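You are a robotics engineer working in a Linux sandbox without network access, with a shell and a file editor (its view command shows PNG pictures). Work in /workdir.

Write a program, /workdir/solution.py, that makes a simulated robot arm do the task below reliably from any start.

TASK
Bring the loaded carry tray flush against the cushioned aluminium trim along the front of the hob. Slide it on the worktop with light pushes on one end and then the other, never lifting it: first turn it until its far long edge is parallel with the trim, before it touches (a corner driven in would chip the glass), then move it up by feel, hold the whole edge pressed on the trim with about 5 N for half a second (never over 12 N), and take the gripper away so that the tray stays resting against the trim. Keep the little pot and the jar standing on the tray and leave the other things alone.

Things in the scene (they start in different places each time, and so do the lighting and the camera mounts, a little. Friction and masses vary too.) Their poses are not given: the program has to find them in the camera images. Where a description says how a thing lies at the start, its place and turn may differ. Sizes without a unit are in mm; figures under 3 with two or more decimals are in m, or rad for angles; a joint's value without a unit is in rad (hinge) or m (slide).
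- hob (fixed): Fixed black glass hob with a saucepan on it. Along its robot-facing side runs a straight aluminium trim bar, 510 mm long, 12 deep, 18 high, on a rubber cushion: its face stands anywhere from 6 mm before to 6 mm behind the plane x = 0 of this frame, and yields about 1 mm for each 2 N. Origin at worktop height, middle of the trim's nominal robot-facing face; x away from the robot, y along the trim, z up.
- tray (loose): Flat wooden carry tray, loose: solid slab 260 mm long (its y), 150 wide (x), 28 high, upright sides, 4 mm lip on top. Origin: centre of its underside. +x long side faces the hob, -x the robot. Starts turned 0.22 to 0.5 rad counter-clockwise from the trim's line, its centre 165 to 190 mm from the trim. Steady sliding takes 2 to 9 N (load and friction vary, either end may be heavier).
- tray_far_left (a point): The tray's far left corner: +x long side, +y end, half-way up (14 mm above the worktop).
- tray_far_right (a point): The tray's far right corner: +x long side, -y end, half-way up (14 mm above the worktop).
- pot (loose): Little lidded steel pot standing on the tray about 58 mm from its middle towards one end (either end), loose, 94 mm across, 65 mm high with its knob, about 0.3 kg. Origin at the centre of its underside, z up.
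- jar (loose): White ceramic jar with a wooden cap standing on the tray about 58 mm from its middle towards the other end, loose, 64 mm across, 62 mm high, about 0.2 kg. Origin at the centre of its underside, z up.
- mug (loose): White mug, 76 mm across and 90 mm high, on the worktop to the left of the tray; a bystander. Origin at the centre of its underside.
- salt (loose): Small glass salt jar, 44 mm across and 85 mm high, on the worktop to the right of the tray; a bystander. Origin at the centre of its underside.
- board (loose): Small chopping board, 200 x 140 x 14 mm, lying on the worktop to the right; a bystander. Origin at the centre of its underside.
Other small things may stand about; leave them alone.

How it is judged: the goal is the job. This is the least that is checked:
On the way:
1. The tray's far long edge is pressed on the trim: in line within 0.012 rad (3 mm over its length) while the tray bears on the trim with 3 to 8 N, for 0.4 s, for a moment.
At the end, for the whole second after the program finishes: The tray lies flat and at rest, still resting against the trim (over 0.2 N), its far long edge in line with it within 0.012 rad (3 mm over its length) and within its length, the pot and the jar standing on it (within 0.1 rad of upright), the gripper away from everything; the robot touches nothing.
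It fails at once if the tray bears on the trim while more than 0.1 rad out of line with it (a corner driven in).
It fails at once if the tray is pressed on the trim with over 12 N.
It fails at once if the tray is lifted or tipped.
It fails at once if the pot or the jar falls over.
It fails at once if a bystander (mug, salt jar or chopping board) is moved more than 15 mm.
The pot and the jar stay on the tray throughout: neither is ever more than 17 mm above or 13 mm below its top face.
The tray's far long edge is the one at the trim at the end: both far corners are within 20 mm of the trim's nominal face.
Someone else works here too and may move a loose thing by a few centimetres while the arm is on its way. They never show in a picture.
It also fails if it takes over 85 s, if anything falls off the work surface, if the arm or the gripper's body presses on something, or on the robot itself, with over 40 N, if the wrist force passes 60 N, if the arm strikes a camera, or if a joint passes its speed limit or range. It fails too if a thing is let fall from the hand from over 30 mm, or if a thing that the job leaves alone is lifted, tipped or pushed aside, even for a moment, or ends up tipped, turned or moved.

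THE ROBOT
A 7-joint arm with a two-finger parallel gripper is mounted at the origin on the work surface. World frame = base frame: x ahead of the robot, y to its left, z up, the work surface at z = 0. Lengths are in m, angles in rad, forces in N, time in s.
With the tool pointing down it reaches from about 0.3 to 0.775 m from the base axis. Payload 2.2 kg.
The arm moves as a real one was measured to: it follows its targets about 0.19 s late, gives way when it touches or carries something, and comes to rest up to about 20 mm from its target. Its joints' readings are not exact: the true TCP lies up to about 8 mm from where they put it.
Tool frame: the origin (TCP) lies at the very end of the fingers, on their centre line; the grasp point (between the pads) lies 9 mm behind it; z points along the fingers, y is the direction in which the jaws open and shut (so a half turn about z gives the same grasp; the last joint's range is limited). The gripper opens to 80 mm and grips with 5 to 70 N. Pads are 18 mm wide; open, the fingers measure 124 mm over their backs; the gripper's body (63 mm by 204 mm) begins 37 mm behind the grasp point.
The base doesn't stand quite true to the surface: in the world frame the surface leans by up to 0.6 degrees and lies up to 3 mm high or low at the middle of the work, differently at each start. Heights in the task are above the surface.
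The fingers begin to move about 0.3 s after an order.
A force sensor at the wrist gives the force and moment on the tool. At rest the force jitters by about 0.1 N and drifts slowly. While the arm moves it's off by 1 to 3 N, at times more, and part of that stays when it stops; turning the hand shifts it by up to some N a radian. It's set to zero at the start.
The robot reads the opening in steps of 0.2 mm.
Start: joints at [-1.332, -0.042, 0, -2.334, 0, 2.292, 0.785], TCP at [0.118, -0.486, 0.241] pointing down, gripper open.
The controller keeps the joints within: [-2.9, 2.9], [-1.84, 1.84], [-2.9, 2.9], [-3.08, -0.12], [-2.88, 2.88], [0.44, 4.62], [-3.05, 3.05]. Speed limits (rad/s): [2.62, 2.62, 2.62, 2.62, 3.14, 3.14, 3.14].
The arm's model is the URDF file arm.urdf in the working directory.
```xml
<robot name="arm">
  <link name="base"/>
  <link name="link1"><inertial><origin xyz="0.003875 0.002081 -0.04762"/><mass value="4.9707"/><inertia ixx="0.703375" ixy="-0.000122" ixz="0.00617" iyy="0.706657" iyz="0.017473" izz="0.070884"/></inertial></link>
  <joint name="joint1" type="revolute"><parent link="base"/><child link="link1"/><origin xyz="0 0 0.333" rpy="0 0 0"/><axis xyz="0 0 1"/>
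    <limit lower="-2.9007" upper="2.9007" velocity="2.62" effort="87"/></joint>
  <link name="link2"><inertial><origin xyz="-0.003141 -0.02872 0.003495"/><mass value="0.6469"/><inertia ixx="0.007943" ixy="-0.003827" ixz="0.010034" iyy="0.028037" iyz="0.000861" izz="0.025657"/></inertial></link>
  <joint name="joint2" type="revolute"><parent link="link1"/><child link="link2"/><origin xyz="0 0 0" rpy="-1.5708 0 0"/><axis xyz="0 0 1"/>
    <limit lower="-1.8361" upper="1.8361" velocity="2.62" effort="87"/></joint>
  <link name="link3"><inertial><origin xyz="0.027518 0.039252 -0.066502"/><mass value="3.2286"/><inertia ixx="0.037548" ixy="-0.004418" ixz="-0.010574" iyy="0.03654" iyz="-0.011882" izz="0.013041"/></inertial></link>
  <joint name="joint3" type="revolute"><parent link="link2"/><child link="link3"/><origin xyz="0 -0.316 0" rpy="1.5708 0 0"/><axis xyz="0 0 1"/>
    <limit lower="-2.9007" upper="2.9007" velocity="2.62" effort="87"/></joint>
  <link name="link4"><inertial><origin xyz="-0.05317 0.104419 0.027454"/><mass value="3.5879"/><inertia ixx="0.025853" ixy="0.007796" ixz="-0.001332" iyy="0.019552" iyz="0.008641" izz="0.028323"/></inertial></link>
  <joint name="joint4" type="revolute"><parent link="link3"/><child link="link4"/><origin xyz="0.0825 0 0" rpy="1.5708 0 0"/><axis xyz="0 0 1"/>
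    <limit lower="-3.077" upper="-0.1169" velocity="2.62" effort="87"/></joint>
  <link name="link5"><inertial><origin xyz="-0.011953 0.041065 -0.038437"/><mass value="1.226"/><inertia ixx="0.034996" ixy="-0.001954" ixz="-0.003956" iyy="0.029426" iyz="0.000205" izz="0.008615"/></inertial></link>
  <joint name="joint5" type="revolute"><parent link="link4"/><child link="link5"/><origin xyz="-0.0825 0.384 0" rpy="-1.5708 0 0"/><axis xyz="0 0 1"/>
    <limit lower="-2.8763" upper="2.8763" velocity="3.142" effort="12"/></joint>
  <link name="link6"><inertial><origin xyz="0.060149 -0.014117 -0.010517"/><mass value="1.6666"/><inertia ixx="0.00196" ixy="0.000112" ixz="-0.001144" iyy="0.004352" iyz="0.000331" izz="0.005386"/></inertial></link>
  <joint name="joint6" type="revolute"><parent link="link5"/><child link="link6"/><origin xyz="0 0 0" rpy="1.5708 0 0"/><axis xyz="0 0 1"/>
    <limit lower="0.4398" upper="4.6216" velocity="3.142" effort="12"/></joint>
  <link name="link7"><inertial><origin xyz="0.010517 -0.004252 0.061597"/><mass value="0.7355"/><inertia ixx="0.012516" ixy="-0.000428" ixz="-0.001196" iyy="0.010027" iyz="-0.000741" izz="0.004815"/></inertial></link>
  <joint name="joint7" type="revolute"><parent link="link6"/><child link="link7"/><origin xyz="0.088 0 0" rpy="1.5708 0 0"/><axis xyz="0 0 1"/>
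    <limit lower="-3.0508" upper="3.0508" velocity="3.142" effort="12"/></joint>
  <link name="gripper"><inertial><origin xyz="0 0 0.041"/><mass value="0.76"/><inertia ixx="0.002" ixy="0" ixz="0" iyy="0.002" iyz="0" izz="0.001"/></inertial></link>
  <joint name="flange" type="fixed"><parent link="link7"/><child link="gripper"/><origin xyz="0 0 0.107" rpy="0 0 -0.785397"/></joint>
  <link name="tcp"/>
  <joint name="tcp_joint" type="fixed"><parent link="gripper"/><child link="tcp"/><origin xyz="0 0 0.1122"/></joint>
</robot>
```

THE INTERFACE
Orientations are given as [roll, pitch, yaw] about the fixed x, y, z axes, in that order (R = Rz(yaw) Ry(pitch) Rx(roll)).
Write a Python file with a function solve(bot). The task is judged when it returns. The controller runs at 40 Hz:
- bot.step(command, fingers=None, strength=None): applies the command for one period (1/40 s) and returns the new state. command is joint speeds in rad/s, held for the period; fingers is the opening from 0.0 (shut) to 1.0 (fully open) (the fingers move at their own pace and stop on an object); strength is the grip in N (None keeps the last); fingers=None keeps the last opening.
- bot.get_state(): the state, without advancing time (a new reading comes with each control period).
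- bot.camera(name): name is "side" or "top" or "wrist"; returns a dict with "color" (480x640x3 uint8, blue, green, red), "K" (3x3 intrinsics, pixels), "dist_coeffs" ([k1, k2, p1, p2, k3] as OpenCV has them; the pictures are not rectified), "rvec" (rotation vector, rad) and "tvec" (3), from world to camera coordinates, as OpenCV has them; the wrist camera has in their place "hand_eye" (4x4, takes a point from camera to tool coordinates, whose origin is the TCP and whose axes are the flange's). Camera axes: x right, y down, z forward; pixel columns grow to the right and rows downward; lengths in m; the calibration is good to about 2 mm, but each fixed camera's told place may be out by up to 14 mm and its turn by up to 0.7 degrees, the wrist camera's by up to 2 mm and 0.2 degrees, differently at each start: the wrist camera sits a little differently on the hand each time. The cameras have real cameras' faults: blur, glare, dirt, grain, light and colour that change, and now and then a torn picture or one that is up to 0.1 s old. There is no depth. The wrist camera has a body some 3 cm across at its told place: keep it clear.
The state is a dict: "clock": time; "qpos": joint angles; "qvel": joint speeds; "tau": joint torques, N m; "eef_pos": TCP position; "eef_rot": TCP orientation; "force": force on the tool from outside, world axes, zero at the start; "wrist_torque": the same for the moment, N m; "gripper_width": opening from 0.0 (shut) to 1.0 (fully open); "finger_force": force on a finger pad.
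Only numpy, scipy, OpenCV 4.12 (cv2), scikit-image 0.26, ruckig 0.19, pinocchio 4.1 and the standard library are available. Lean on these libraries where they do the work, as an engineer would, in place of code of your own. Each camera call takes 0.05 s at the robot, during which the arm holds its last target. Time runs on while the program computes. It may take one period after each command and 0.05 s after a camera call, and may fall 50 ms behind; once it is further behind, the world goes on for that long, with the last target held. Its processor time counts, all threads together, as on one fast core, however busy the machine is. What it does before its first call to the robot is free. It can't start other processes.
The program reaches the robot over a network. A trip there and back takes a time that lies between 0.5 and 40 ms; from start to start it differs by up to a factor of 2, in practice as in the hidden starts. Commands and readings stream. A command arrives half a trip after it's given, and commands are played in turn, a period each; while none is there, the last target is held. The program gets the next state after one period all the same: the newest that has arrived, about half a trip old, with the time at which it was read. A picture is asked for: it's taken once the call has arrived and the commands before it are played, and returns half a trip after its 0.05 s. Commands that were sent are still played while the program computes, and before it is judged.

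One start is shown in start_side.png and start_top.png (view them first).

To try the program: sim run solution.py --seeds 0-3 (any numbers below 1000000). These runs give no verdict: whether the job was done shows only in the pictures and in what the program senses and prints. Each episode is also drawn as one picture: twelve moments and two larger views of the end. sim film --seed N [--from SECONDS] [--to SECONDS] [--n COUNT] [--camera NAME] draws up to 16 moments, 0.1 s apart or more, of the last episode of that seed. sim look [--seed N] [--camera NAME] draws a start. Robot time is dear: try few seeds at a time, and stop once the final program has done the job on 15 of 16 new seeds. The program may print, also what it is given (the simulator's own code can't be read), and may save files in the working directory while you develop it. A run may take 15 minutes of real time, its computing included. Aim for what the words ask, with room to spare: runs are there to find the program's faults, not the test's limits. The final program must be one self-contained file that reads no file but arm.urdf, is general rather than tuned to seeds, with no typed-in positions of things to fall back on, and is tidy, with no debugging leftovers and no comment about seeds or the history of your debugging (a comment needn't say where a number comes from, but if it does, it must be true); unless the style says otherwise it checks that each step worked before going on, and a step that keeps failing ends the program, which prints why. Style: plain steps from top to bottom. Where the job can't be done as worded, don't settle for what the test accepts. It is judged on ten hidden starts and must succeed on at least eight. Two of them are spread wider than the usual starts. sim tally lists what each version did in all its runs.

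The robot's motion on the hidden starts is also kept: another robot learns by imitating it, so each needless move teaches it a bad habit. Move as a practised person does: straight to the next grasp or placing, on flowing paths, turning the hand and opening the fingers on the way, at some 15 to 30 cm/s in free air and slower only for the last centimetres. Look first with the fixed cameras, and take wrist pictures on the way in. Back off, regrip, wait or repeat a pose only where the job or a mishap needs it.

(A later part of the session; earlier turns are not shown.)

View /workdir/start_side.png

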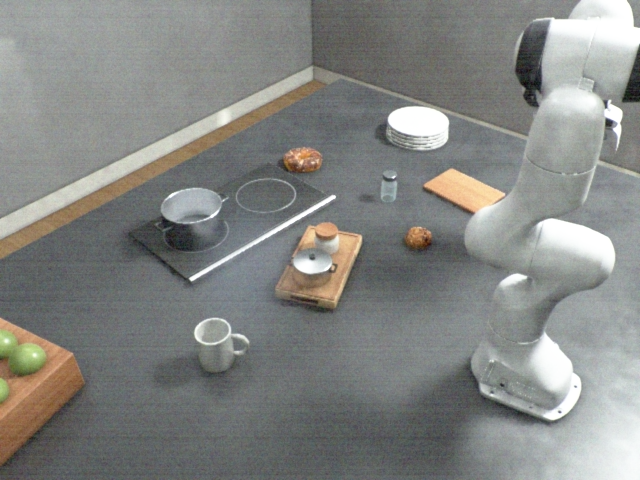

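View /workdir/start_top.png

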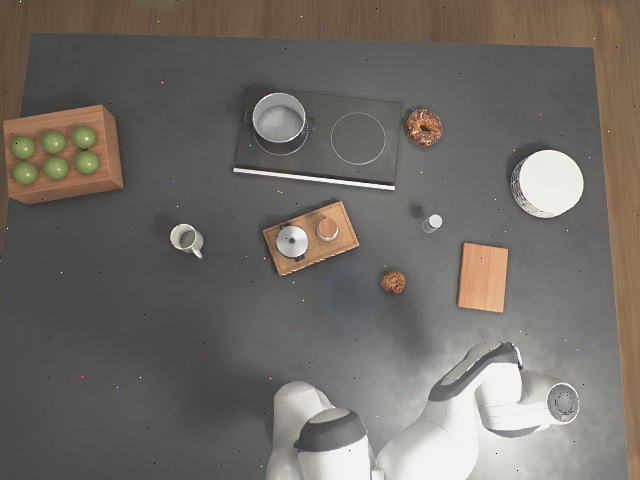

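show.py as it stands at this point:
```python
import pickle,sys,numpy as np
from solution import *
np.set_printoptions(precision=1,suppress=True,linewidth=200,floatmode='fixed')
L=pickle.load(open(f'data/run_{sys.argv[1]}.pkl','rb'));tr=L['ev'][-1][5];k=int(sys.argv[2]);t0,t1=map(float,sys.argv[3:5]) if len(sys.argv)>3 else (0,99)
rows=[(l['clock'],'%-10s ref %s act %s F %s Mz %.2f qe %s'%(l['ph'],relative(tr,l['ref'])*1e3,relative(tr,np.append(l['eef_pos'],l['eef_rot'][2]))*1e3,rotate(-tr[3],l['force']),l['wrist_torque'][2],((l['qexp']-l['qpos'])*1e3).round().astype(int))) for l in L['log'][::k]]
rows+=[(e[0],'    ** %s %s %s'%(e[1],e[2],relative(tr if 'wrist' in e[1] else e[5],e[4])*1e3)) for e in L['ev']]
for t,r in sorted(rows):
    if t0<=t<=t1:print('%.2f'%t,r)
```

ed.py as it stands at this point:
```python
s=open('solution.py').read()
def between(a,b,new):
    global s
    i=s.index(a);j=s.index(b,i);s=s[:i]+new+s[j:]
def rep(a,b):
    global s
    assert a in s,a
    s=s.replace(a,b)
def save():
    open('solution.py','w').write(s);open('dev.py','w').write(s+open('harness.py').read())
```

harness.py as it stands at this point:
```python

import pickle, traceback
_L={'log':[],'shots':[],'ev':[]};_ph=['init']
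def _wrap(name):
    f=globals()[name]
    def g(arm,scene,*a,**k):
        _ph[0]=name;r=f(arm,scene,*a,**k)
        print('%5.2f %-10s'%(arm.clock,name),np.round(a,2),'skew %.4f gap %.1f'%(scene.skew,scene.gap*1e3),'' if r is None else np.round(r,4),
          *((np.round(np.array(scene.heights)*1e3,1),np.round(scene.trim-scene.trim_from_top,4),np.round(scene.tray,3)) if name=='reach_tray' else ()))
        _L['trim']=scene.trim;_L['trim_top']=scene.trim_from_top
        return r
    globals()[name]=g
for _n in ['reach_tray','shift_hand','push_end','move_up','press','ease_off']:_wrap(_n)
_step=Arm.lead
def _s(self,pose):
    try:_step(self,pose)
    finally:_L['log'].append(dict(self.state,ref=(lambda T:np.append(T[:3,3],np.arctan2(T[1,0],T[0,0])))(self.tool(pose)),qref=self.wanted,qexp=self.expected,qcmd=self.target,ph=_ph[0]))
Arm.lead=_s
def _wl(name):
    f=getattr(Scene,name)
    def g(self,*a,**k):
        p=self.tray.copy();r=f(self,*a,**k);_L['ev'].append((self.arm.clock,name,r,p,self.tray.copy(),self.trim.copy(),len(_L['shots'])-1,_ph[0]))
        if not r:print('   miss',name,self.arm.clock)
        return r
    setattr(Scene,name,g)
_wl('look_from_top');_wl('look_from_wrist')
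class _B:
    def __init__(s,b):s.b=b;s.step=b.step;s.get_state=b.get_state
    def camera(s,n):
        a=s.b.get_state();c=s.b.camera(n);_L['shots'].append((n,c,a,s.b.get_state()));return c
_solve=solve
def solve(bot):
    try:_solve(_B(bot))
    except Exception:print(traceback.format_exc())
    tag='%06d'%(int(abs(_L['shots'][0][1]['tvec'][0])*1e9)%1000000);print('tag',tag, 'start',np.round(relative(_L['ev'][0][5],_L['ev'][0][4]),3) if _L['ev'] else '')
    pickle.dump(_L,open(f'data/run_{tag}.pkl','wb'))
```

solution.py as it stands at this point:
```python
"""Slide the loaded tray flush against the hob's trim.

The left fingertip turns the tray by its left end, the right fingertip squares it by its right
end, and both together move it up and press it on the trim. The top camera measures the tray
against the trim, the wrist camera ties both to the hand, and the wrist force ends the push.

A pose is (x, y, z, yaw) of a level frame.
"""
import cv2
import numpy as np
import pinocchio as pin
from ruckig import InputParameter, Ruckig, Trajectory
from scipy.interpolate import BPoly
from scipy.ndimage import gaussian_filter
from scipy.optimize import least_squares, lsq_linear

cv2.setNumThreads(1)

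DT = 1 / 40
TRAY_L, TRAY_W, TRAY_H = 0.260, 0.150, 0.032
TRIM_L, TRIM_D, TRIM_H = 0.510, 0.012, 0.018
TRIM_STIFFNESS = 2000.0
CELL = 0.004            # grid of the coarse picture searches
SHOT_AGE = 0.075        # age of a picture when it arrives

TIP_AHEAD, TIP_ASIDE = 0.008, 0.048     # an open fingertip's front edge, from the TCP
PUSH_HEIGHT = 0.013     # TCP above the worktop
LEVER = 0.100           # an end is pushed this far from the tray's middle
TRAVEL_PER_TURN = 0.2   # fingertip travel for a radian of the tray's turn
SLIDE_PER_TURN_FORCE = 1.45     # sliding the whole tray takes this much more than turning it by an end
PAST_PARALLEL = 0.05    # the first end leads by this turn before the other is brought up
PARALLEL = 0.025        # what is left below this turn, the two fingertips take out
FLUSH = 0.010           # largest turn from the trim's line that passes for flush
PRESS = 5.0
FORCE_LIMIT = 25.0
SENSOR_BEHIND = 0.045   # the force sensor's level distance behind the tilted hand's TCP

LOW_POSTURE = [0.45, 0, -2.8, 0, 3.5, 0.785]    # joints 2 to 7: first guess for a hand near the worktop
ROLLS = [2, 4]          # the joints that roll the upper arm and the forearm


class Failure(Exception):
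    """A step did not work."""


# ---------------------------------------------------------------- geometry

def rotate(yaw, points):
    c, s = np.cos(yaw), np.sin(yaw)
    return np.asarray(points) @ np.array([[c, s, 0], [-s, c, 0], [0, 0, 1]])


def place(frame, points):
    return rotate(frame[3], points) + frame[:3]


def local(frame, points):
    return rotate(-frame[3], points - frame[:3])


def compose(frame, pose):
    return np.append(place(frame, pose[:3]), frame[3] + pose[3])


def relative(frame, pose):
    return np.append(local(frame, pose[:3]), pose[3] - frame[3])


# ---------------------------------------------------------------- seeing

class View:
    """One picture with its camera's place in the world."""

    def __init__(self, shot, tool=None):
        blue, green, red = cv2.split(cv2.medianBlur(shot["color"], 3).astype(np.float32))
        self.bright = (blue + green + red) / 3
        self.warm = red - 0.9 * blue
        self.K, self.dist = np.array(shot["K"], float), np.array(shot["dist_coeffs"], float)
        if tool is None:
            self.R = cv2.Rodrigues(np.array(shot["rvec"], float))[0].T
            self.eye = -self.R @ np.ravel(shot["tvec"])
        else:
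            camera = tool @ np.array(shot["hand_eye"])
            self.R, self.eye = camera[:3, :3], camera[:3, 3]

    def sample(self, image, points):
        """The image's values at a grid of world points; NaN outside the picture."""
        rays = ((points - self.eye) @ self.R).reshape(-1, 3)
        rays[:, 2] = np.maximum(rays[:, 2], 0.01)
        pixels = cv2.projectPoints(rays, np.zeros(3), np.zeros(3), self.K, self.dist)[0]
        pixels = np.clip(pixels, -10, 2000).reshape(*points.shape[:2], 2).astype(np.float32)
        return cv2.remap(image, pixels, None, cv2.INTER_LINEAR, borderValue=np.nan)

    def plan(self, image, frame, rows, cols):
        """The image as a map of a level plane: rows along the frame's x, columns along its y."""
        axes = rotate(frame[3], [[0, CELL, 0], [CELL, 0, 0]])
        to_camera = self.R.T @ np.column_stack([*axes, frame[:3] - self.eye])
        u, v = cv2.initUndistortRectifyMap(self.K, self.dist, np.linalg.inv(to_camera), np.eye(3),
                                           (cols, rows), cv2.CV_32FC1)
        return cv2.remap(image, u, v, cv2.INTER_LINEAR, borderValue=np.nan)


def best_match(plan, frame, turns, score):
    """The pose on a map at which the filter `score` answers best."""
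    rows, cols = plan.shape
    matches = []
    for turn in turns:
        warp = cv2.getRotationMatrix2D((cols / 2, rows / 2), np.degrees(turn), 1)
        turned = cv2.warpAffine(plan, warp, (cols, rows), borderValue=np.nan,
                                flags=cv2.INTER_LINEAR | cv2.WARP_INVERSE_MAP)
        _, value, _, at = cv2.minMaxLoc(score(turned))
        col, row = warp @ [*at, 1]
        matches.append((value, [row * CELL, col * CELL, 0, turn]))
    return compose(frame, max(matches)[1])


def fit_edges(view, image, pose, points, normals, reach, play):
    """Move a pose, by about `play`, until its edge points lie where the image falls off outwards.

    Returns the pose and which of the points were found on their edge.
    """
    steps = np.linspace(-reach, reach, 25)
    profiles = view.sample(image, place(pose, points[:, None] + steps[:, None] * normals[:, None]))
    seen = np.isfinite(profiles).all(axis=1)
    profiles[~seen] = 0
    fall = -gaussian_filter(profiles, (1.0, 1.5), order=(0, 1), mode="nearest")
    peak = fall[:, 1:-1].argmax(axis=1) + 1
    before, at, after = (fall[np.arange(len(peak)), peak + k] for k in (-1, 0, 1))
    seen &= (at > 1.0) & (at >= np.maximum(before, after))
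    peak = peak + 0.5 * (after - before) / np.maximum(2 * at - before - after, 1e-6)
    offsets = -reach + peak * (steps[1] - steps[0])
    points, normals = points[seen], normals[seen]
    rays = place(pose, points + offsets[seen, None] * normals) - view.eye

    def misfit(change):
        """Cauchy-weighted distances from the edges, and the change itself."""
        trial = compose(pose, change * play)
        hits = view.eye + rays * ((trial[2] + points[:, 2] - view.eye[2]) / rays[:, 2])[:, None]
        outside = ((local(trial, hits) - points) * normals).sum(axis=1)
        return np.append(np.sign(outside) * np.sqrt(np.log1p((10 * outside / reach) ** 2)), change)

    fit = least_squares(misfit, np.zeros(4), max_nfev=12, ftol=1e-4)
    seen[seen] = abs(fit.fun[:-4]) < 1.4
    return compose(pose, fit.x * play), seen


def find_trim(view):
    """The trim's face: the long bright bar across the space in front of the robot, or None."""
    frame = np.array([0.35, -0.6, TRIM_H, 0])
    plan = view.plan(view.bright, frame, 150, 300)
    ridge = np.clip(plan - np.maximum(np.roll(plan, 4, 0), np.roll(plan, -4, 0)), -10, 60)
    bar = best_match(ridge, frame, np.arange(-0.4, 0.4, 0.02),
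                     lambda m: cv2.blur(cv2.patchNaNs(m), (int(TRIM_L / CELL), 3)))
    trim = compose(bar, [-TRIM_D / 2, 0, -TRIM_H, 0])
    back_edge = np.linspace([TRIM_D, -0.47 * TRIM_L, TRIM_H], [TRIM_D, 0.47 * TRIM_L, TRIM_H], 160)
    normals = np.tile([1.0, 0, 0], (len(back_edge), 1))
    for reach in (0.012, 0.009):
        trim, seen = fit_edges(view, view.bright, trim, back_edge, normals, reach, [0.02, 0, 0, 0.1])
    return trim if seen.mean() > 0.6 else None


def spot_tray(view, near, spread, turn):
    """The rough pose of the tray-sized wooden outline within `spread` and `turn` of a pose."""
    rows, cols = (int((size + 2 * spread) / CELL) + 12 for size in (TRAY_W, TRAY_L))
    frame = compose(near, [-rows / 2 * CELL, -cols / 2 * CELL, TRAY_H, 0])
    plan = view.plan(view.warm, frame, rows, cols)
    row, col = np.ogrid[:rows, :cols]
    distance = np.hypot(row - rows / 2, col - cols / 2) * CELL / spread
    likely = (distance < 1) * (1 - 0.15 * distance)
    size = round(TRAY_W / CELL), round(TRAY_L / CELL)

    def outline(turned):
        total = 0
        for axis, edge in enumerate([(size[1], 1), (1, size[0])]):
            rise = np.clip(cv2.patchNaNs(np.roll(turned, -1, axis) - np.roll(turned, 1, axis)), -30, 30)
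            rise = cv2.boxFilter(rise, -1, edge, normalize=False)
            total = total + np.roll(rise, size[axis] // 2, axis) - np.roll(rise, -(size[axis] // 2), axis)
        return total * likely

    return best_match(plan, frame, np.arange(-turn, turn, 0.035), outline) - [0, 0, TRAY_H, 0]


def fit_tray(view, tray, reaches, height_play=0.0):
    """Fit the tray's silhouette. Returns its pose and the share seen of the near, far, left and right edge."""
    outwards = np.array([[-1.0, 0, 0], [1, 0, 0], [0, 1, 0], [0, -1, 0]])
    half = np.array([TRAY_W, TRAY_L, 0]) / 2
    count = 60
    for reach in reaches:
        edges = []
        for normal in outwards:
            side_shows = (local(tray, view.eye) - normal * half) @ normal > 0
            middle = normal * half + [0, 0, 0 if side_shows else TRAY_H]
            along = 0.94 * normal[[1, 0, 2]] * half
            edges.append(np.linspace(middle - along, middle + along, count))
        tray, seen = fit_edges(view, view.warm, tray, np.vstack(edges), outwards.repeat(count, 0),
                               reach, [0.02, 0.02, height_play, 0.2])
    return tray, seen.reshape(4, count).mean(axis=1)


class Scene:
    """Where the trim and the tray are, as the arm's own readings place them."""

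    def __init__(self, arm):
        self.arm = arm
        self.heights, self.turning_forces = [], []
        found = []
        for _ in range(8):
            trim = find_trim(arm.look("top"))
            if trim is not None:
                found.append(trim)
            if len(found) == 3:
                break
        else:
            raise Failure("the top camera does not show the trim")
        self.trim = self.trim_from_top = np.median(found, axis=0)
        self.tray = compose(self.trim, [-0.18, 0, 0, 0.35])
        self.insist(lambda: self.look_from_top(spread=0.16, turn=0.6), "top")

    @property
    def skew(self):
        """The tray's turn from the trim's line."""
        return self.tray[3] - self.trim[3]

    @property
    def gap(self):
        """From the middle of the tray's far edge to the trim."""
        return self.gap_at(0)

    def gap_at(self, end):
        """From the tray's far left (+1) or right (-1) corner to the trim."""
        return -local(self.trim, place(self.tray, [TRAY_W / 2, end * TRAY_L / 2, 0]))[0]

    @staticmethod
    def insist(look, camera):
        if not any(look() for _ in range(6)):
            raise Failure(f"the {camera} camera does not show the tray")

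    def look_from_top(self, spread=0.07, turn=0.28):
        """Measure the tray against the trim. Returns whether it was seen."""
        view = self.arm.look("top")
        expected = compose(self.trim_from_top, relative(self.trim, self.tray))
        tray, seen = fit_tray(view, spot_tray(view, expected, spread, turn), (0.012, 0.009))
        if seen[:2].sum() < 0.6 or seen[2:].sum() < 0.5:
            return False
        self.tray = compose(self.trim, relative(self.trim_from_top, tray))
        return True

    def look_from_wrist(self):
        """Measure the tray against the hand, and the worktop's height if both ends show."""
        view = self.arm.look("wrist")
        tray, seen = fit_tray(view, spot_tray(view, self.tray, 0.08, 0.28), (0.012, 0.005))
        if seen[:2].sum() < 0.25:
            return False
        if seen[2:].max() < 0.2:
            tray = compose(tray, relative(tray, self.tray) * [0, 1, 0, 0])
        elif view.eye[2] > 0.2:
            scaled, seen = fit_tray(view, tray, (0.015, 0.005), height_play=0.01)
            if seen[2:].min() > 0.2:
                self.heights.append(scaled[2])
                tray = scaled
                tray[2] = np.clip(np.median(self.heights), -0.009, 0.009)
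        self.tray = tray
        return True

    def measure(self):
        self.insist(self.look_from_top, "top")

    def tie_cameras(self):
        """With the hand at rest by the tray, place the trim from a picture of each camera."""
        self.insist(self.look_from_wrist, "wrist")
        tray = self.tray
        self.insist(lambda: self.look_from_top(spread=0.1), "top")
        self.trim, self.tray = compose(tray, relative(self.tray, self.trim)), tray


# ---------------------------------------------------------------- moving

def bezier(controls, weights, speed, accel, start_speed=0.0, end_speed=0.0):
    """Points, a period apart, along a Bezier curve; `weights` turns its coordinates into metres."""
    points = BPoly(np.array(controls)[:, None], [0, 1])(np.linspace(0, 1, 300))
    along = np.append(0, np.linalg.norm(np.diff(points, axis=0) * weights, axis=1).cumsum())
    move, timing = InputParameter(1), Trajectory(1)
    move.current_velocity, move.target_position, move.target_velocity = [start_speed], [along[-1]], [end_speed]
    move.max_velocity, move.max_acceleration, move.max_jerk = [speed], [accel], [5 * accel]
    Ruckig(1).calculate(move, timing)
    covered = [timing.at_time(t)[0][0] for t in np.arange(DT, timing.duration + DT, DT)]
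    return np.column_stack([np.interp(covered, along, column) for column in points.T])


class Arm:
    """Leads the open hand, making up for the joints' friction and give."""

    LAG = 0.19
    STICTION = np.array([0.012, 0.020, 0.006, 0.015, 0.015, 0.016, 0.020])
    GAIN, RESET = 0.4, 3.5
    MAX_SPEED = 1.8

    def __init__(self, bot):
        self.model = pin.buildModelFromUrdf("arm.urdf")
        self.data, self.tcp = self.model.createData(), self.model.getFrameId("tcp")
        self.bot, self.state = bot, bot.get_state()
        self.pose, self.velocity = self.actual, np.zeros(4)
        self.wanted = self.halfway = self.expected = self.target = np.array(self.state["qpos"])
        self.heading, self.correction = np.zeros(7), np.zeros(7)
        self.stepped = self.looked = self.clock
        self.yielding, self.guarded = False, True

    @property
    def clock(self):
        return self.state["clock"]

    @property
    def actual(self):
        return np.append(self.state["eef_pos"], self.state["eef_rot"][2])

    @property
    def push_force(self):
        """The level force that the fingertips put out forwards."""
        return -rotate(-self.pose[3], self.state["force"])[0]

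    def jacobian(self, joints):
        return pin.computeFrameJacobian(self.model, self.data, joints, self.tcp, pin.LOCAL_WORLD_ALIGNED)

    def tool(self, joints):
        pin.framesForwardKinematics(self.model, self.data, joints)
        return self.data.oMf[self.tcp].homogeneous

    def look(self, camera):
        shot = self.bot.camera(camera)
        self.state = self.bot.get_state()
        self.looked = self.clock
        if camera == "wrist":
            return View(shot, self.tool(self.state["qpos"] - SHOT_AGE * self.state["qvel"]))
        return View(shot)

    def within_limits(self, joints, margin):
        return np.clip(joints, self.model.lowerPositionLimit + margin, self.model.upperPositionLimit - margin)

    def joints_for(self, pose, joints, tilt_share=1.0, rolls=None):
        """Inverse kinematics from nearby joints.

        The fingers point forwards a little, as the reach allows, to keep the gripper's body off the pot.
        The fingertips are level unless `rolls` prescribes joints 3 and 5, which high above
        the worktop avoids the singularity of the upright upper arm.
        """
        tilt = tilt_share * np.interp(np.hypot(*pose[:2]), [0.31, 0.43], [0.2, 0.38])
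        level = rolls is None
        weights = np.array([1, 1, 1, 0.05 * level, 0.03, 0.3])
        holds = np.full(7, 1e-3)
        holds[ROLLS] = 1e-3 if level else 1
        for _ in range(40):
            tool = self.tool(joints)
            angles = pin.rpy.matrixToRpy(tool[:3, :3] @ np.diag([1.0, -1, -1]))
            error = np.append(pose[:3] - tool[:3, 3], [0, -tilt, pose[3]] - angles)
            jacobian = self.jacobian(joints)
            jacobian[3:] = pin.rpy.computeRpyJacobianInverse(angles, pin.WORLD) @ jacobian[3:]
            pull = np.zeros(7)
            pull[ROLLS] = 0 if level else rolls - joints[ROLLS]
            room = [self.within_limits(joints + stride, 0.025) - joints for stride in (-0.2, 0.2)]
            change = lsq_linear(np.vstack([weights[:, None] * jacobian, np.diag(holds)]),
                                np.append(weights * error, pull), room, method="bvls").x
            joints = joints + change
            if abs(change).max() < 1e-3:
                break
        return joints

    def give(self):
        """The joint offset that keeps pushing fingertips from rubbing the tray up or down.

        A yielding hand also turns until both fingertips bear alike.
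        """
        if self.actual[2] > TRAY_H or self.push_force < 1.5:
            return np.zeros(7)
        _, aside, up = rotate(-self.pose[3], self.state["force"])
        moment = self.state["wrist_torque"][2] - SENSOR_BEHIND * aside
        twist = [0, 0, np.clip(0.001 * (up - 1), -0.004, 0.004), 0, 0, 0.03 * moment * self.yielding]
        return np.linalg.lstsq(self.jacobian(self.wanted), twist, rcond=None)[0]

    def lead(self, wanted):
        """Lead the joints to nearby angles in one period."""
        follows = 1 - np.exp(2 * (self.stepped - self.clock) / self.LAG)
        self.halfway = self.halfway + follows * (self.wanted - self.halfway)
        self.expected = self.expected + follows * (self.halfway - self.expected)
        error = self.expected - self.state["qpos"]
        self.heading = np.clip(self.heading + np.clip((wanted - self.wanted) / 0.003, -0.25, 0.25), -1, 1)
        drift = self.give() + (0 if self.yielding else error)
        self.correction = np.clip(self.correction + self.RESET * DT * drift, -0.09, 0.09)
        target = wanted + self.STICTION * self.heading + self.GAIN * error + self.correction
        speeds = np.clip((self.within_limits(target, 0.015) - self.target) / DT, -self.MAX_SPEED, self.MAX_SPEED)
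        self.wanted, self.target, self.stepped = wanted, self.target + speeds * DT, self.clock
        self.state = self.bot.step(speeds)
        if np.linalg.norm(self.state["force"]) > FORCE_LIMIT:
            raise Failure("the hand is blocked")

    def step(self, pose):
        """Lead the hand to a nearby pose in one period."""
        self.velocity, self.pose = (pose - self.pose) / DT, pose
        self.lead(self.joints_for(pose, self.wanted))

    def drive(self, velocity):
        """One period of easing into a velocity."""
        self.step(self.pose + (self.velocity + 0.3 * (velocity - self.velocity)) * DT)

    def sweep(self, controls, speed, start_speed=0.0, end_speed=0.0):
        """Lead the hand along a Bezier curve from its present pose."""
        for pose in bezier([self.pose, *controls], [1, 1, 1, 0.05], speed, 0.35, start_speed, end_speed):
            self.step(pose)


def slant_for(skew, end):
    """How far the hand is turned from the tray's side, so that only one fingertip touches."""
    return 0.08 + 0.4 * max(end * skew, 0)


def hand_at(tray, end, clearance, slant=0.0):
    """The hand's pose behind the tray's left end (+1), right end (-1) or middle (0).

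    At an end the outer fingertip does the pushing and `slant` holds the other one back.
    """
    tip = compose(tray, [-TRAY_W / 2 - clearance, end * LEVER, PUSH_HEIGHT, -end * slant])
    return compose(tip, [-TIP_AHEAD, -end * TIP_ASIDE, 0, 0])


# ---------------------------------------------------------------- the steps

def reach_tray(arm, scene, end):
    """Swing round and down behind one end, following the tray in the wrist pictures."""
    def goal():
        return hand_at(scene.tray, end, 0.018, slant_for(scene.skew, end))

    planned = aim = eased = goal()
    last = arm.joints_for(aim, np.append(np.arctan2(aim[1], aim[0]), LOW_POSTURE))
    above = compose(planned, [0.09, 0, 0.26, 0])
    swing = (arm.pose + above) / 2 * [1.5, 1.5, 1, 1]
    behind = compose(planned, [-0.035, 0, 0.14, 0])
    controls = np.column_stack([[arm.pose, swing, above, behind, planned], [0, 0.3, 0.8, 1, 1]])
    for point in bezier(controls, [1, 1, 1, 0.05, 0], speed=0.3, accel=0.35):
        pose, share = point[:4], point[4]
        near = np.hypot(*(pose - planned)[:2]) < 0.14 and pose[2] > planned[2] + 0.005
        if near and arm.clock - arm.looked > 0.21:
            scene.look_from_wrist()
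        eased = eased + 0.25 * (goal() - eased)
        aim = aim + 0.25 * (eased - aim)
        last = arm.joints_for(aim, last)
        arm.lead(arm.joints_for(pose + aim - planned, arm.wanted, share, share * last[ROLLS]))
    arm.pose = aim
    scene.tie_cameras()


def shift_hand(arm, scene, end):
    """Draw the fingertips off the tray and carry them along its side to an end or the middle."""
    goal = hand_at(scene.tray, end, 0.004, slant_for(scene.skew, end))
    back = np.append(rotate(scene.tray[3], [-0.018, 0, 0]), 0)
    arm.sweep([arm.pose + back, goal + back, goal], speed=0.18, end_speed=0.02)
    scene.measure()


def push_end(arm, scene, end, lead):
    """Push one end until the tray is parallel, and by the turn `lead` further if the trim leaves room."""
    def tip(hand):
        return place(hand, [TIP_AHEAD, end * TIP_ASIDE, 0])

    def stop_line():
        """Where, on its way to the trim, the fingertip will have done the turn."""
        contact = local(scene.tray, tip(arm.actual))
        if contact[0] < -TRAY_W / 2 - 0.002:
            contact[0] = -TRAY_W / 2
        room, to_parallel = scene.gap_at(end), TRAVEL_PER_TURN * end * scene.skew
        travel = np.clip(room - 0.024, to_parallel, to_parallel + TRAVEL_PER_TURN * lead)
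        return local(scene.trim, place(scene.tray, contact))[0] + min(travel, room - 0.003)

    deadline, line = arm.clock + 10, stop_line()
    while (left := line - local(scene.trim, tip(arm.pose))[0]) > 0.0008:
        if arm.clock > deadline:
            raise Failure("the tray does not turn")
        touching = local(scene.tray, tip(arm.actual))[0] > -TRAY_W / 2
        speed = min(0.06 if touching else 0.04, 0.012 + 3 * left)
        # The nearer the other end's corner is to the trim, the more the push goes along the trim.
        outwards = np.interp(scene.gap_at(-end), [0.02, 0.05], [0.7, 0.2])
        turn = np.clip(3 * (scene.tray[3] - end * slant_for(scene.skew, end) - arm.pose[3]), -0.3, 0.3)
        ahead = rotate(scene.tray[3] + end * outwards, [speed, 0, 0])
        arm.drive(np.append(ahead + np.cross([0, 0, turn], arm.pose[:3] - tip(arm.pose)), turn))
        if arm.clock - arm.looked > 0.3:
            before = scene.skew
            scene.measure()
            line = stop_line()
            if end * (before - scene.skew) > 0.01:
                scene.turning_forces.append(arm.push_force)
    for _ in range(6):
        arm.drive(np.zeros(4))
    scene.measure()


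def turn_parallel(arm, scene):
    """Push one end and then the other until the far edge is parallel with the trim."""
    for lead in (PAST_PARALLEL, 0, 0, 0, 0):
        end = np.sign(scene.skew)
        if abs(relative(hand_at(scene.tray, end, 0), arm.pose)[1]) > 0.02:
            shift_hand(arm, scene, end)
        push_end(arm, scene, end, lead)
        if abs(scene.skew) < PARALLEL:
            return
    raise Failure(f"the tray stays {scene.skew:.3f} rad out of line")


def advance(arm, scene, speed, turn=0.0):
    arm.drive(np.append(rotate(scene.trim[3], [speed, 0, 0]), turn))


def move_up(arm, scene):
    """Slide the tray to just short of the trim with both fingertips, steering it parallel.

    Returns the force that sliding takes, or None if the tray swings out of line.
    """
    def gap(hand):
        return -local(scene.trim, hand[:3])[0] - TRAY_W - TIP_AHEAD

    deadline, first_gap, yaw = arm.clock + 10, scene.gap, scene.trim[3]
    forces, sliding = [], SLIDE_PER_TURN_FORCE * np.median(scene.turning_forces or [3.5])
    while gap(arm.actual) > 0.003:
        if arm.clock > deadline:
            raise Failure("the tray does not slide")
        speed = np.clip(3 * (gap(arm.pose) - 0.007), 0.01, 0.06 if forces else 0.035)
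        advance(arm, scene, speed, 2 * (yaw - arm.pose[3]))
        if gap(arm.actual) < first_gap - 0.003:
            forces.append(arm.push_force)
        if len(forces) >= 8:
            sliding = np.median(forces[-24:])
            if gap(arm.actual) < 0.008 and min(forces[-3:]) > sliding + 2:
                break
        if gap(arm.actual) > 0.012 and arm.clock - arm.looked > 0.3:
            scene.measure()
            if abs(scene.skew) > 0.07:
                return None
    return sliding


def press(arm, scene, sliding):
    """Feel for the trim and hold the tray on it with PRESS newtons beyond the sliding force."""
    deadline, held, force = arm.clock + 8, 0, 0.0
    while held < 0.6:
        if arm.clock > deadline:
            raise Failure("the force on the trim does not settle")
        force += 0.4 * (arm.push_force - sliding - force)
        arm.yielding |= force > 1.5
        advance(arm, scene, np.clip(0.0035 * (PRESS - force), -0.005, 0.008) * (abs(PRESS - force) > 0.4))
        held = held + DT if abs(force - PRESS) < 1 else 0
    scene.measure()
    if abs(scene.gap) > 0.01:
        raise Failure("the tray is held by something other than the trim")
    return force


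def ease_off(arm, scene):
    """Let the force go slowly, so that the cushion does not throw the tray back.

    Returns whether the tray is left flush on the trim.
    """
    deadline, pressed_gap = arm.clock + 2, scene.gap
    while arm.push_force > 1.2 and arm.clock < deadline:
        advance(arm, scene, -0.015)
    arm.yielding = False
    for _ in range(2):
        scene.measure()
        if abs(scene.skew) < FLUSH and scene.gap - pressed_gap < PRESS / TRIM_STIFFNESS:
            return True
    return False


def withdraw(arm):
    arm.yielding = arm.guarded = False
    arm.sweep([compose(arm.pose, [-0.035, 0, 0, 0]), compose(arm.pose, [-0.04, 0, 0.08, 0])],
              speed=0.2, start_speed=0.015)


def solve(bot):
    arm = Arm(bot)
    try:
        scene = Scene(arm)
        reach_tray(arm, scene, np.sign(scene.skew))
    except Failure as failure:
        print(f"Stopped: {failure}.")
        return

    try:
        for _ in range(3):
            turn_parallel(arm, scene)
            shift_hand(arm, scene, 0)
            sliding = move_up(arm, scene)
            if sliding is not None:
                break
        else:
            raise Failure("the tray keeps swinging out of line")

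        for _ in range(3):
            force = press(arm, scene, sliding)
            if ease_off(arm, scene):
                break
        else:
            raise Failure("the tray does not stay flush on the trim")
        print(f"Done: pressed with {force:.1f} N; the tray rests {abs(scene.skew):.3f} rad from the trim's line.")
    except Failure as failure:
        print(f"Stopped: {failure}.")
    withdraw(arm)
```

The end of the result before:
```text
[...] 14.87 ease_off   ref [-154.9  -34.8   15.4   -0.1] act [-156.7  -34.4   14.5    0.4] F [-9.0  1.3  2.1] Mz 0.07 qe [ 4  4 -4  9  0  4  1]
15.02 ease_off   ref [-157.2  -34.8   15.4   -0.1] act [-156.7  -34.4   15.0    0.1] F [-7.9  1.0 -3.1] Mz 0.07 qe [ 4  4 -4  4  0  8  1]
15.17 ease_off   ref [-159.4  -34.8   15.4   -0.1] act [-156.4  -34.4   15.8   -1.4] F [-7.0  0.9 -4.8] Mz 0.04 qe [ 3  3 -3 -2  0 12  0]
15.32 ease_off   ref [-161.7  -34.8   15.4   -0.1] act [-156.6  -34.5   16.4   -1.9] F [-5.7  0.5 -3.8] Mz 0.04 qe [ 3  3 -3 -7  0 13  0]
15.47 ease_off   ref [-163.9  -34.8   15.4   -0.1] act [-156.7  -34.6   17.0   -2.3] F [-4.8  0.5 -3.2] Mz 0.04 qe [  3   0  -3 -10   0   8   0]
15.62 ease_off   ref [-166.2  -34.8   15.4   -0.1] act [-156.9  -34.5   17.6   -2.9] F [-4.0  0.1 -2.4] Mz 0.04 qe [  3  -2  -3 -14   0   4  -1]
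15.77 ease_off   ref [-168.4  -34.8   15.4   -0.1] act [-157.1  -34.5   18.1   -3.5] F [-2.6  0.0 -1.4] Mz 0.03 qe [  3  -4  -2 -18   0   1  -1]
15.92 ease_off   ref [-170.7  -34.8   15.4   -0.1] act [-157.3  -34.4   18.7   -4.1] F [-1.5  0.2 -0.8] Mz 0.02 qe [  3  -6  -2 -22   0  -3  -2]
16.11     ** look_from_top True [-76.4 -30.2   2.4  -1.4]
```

```bash
cd /workdir; python3 show.py 576836 7 12 99 | cut -c1-130; cat > e5.py <<'E'
from ed import *
rep("    LAG = 0.19\n","""    DAMPING = np.array([0.17, 0.20, 0.18, 0.20, 0.16, 0.18, 0.15])          # per stiffness, s
    INERTIA = np.array([0.021, 0.027, 0.018, 0.028, 0.014, 0.016, 0.016])   # per stiffness, s^2
""")
rep("self.wanted = self.halfway = self.expected","self.wanted = self.expected")
rep("self.heading, self.correction = np.zeros(7), np.zeros(7)","self.rate, self.heading, self.correction = np.zeros((3, 7))")
between("        follows = 1","        error = self.expected",'''        tick = min(self.clock - self.stepped, 0.3) / 5
        for _ in range(5):
            self.rate = self.rate + tick * (self.wanted - self.expected - self.DAMPING * self.rate) / self.INERTIA
            self.expected = self.expected + tick * self.rate
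''')
rep('if np.linalg.norm(self.state["force"]) > FORCE_LIMIT','if self.guarded and np.linalg.norm(self.state["force"]) > FORCE_LIMIT')
rep("np.clip(0.001 * (up - 1), -0.004, 0.004)","np.clip(0.0012 * (up - 1), -0.006, 0.004)")
rep("def advance(arm, scene, speed, turn=0.0):\n    arm.drive(np.append(rotate(scene.trim[3], [speed, 0, 0]), turn))","def advance(arm, scene, speed, rise=0.0, turn=0.0):\n    arm.drive(np.append(rotate(scene.trim[3], [speed, 0, rise]), turn))")
rep("speed, 2 * (yaw - arm.pose[3]))","speed, turn=2 * (scene.trim[3] - arm.pose[3]))")
rep("deadline, first_gap, yaw = arm.clock + 10, scene.gap, scene.trim[3]","deadline, first_gap = arm.clock + 10, scene.gap")
rep("        advance(arm, scene, -0.015)","        advance(arm, scene, -0.018, rise=-0.004)")
rep("so that the cushion does not throw the tray back.\n","so that the cushion does not throw the tray back,\n    and a little downwards, so that the fingertips do not drag its edge up.\n")
rep("compose(arm.pose, [-0.035, 0, 0, 0])","compose(arm.pose, [-0.03, 0, 0.012, 0])")
rep("    def jacobian(",'''    @property
    def load_factor(self):
        """How much the fingertips' downward rub adds to the tray's weight, and so to its friction."""
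        return 1 + np.clip(self.state["force"][2] / TRAY_WEIGHT, -0.3, 0.6)

    def jacobian(''')
rep("TRIM_STIFFNESS = 2000.0\n","TRIM_STIFFNESS = 2000.0\nTRAY_WEIGHT = 14.0      # rough, with its load\n")
rep("            forces.append(arm.push_force)\n        if len","            forces.append(arm.push_force / arm.load_factor)\n        if len")
rep("scene.turning_forces.append(arm.push_force)","scene.turning_forces.append(arm.push_force / arm.load_factor)")
rep("arm.push_force - sliding - force","arm.push_force - sliding * arm.load_factor - force")
save()
E
sed -i "s/np.round(r,4)/round(float(r),2)/" harness.py
cat >> harness.py <<'E'
    g=[l for l in _L['log'] if l['ph']!='reach_tray']
    if g:
        Fz=np.convolve([l['force'][2] for l in g],np.ones(3)/3,'same');z=[l['eef_pos'][2]-_L['trim'][2] for l in g if np.hypot(*l['force'][:2])>3]
        print('Fz %.1f (%s) .. %.1f  z min %.1f, max in contact %.1f'%(Fz.min(),g[Fz.argmin()]['ph'],Fz.max(),min(l['eef_pos'][2]-_L['trim'][2] for l in g)*1e3,max(z or [0])*1e3))
E
python3 e5.py; sim run dev.py --seeds 4,6,9
```

```text
12.07 move_up    ref [-175.9  -21.7    8.6   -3.1] act [-190.3  -23.4    8.2   -0.1] F [-5.6 -0.5 -0.6] Mz -0.16 qe [ 2 11  0 14 -
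12.21     ** look_from_top True [-102.4  -20.9   -4.4  -10.1]
12.31 move_up    ref [-170.4  -21.7    8.6   -2.1] act [-171.2  -20.9    8.4   -7.2] F [-4.4 -0.6  1.0] Mz -0.07 qe [  3  -2  -3 -
12.48 move_up    ref [-167.6  -21.7    8.6   -1.3] act [-169.2  -20.9    8.1   -5.7] F [-7.3 -0.2  3.5] Mz -0.12 qe [ 2 -2 -3 -7 -
12.66 move_up    ref [-165.7  -21.7    8.6   -0.9] act [-169.1  -20.9    8.2   -3.8] F [-8.6  0.4  3.8] Mz -0.14 qe [ 1  0 -3  1 -
12.83 move_up    ref [-164.0  -21.7    8.6   -0.6] act [-167.9  -21.2    8.3   -2.6] F [-6.4  0.3  1.4] Mz -0.05 qe [ 1  1 -2  4  
13.01 move_up    ref [-162.2  -21.7    8.6   -0.4] act [-163.9  -21.7    8.8   -2.2] F [-4.4  0.4 -2.0] Mz 0.00 qe [ 0  2  1 -1  2
13.18 press      ref [-160.5  -21.7    8.6   -0.3] act [-160.4  -21.8    8.8   -1.8] F [-4.7  0.2 -0.1] Mz -0.03 qe [ 0  0  2 -6  
13.36 press      ref [-159.0  -21.7    8.6   -0.2] act [-160.2  -21.8    8.6   -1.5] F [-5.7  0.1  1.0] Mz -0.06 qe [-1  1  1 -2  
13.53 press      ref [-157.6  -21.7    8.6   -0.2] act [-160.2  -21.8    8.6   -1.0] F [-6.4 -0.2  0.8] Mz -0.07 qe [-1  2  1  2  
13.71 press      ref [-156.2  -21.7    8.6   -0.2] act [-159.3  -21.7    8.7   -0.6] F [-5.8 -0.3 -0.3] Mz -0.07 qe [-1  2  0  4  
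13.88 press      ref [-154.8  -21.7    8.6   -0.2] act [-156.0  -21.6    8.6   -0.3] F [-5.7 -0.0  0.6] Mz -0.06 qe [ 0 -2  0  0  
14.06 press      ref [-153.4  -21.7    8.6   -0.2] act [-155.2  -21.7    8.5    0.1] F [-7.6  0.0  2.3] Mz -0.05 qe [ 0 -2  0  2  
14.23 press      ref [-152.0  -21.7    8.6   -0.2] act [-155.1  -21.7    8.3   -0.0] F [-9.6 -0.1  4.7] Mz -0.07 qe [ 0 -1 -1  5  
14.41 press      ref [-151.0  -21.7    8.6   -0.2] act [-155.0  -21.7    8.3   -0.1] F [-11.4   0.0   6.3] Mz -0.08 qe [ 0  0 -1  
14.58 press      ref [-150.6  -21.7    8.6   -0.2] act [-154.0  -22.0    8.4    0.1] F [-10.4  -0.3   4.8] Mz -0.00 qe [ 0  2 -1  
14.76 press      ref [-150.1  -21.7    8.6   -0.2] act [-153.7  -22.1    8.6    0.7] F [-9.9  0.0  3.3] Mz 0.01 qe [ 0  4  0  8 -1
14.93 press      ref [-149.3  -21.7    8.6   -0.2] act [-153.4  -22.3    8.7    1.2] F [-9.6  0.0  2.6] Mz 0.02 qe [-1  5  0  8 -1
15.11 press      ref [-148.4  -21.7    8.6   -0.2] act [-153.2  -22.4    8.8    2.0] F [-10.0  -0.1   2.2] Mz 0.03 qe [-1  7  0 10
15.28 press      ref [-147.7  -21.7    8.6   -0.2] act [-153.2  -22.5    8.8    2.1] F [-10.4  -0.1   1.9] Mz 0.03 qe [-1  8  0 12
15.46 press      ref [-147.2  -21.7    8.6   -0.2] act [-152.8  -22.5    8.9    2.3] F [-10.5  -0.2   1.3] Mz 0.02 qe [-1  9  0 12
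15.63 press      ref [-146.7  -21.7    8.6   -0.2] act [-152.7  -22.5    8.9    2.6] F [-10.7  -0.0   1.7] Mz 0.03 qe [-1 10  0 13
15.81 press      ref [-146.5  -21.7    8.6   -0.2] act [-152.7  -22.5    8.9    2.9] F [-10.9  -0.2   1.5] Mz 0.02 qe [-1 11  0 14
15.98 press      ref [-146.5  -21.7    8.6   -0.2] act [-152.6  -22.5    9.0    3.0] F [-11.0   0.1   1.4] Mz 0.01 qe [-1 11  0 15
16.12     ** look_from_top True [-73.0 -19.3  -4.4   1.8]
16.22 ease_off   ref [-147.3  -21.7    8.6   -0.2] act [-152.6  -22.5    9.0    3.1] F [-10.9  -0.2   1.1] Mz 0.01 qe [-1 12  0 15
16.39 ease_off   ref [-149.7  -21.7    8.6   -0.2] act [-152.7  -22.5    9.0    3.2] F [-9.4  0.2  0.4] Mz 0.03 qe [-1 11  1 12 -1
16.57 ease_off   ref [-152.3  -21.7    8.6   -0.2] act [-152.8  -22.6    9.4    3.0] F [-7.7  0.2 -4.0] Mz 0.01 qe [-1 11  1  7 -1
16.74 ease_off   ref [-155.0  -21.7    8.6   -0.2] act [-152.4  -22.4   10.2    3.0] F [-7.8 -0.4 -4.8] Mz -0.05 qe [ 0 10  2  0 -
16.92 ease_off   ref [-157.6  -21.7    8.6   -0.2] act [-152.3  -22.3   12.0    3.3] F [-6.3 -0.2 -4.5] Mz -0.03 qe [ 0 12  3 -3  
17.09 ease_off   ref [-160.2  -21.7    8.6   -0.2] act [-152.7  -21.6   12.7    4.8] F [-4.9 -0.7 -3.5] Mz -0.11 qe [ 0 10  2 -7  
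17.27 ease_off   ref [-162.8  -21.7    8.6   -0.2] act [-152.9  -21.1   13.5    2.6] F [-3.7 -1.4 -2.6] Mz -0.09 qe [  1   8   2 -
17.44 ease_off   ref [-165.5  -21.7    8.6   -0.2] act [-153.0  -20.3   14.4   -1.8] F [-2.4 -1.1 -1.4] Mz -0.05 qe [  1   6   1 -
17.63     ** look_from_top True [-72.9 -19.3  -4.4   1.8]
seed 4: ran (19.22 s)
  peaks (forces smoothed over 0.04 s; joint_speed as a share of its limit): {'wrist_N': 12.5, 'joint_speed': 0.35}
  printed:
     4.41 reach_tray [1.] skew 0.4612 gap 115.3  [-0.1  3.2] [0.0219 0.0091 0.     0.0433] [ 0.571 -0.021  0.002  0.411]
     7.81 push_end   [1.   0.05] skew -0.0390 gap 56.9 
     9.18 shift_hand [-1.] skew -0.0497 gap 55.3 
     9.82 push_end   [-1.  0.] skew -0.0338 gap 54.1 
    10.03 push_end   [-1.  0.] skew -0.0209 gap 53.1 
    11.15 shift_hand [0] skew 0.0007 gap 50.1 
    13.62 move_up    [] skew 0.0033 gap 16.7 5.59
    15.37 press      [5.59] skew -0.0075 gap -0.4 5.07
    16.68 ease_off   [] skew -0.0022 gap -0.9 1.0
    Done: pressed with 5.1 N; the tray rests 0.002 rad from the trim's line.
    tag 649181 start [-0.181  0.028  0.     0.461]
    Fz -4.9 (ease_off) .. 5.0  z min 8.8, max in contact 17.7
seed 6: ran (19.57 s)
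  peaks (forces smoothed over 0.04 s; joint_speed as a share of its limit): {'wrist_N': 15.13, 'joint_speed': 0.35}
  printed:
     4.52 reach_tray [1.] skew 0.4104 gap 112.4  [4.3 3.4 6.1] [0.0096 0.0132 0.     0.0225] [0.5   0.068 0.004 0.416]
     7.63 push_end   [1.   0.05] skew -0.0380 gap 59.2 
     9.03 shift_hand [-1.] skew -0.0499 gap 57.6 
     9.76 push_end   [-1.  0.] skew -0.0411 gap 56.9 
     9.97 push_end   [-1.  0.] skew -0.0223 gap 55.1 
    11.09 shift_hand [0] skew -0.0004 gap 51.9 
    13.72 move_up    [] skew -0.0060 gap 14.2 7.01
    15.51 press      [7.01] skew 0.0006 gap -0.4 5.26
    17.02 ease_off   [] skew 0.0022 gap -0.9 1.0
    Done: pressed with 5.3 N; the tray rests 0.002 rad from the trim's line.
    tag 447290 start [-0.18   0.016  0.     0.411]
    Fz -4.3 (ease_off) .. 9.3  z min 11.3, max in contact 20.6
seed 9: ran (17.47 s)
  peaks (forces smoothed over 0.04 s; joint_speed as a share of its limit): {'wrist_N': 13.65, 'joint_speed': 0.35}
  printed:
     4.17 reach_tray [1.] skew 0.2251 gap 96.8  [1.7] [-0.0033 -0.0116  0.      0.034 ] [ 0.481 -0.108  0.002  0.31 ]
     6.53 push_end   [1.   0.05] skew -0.0337 gap 62.7 
     7.91 shift_hand [-1.] skew -0.0492 gap 59.4 
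     8.69 push_end   [-1.  0.] skew 0.0171 gap 55.6 
     9.78 shift_hand [0] skew 0.0428 gap 52.8 
    12.56 move_up    [] skew 0.0028 gap 14.4 7.73
    13.57 press      [7.73] skew -0.0015 gap -3.1 5.46
    14.93 ease_off   [] skew -0.0023 gap -2.8 1.0
    Done: pressed with 5.5 N; the tray rests 0.002 rad from the trim's line.
    tag 483781 start [-0.169  0.034  0.     0.227]
    Fz -4.0 (ease_off) .. 7.1  z min 8.9, max in contact 15.6
seed 4 drawn, picture: /workdir/pics/film_21_4.png
seed 6 drawn, picture: /workdir/pics/film_21_6.png
seed 9 drawn, picture: /workdir/pics/film_21_9.png
3 run
```

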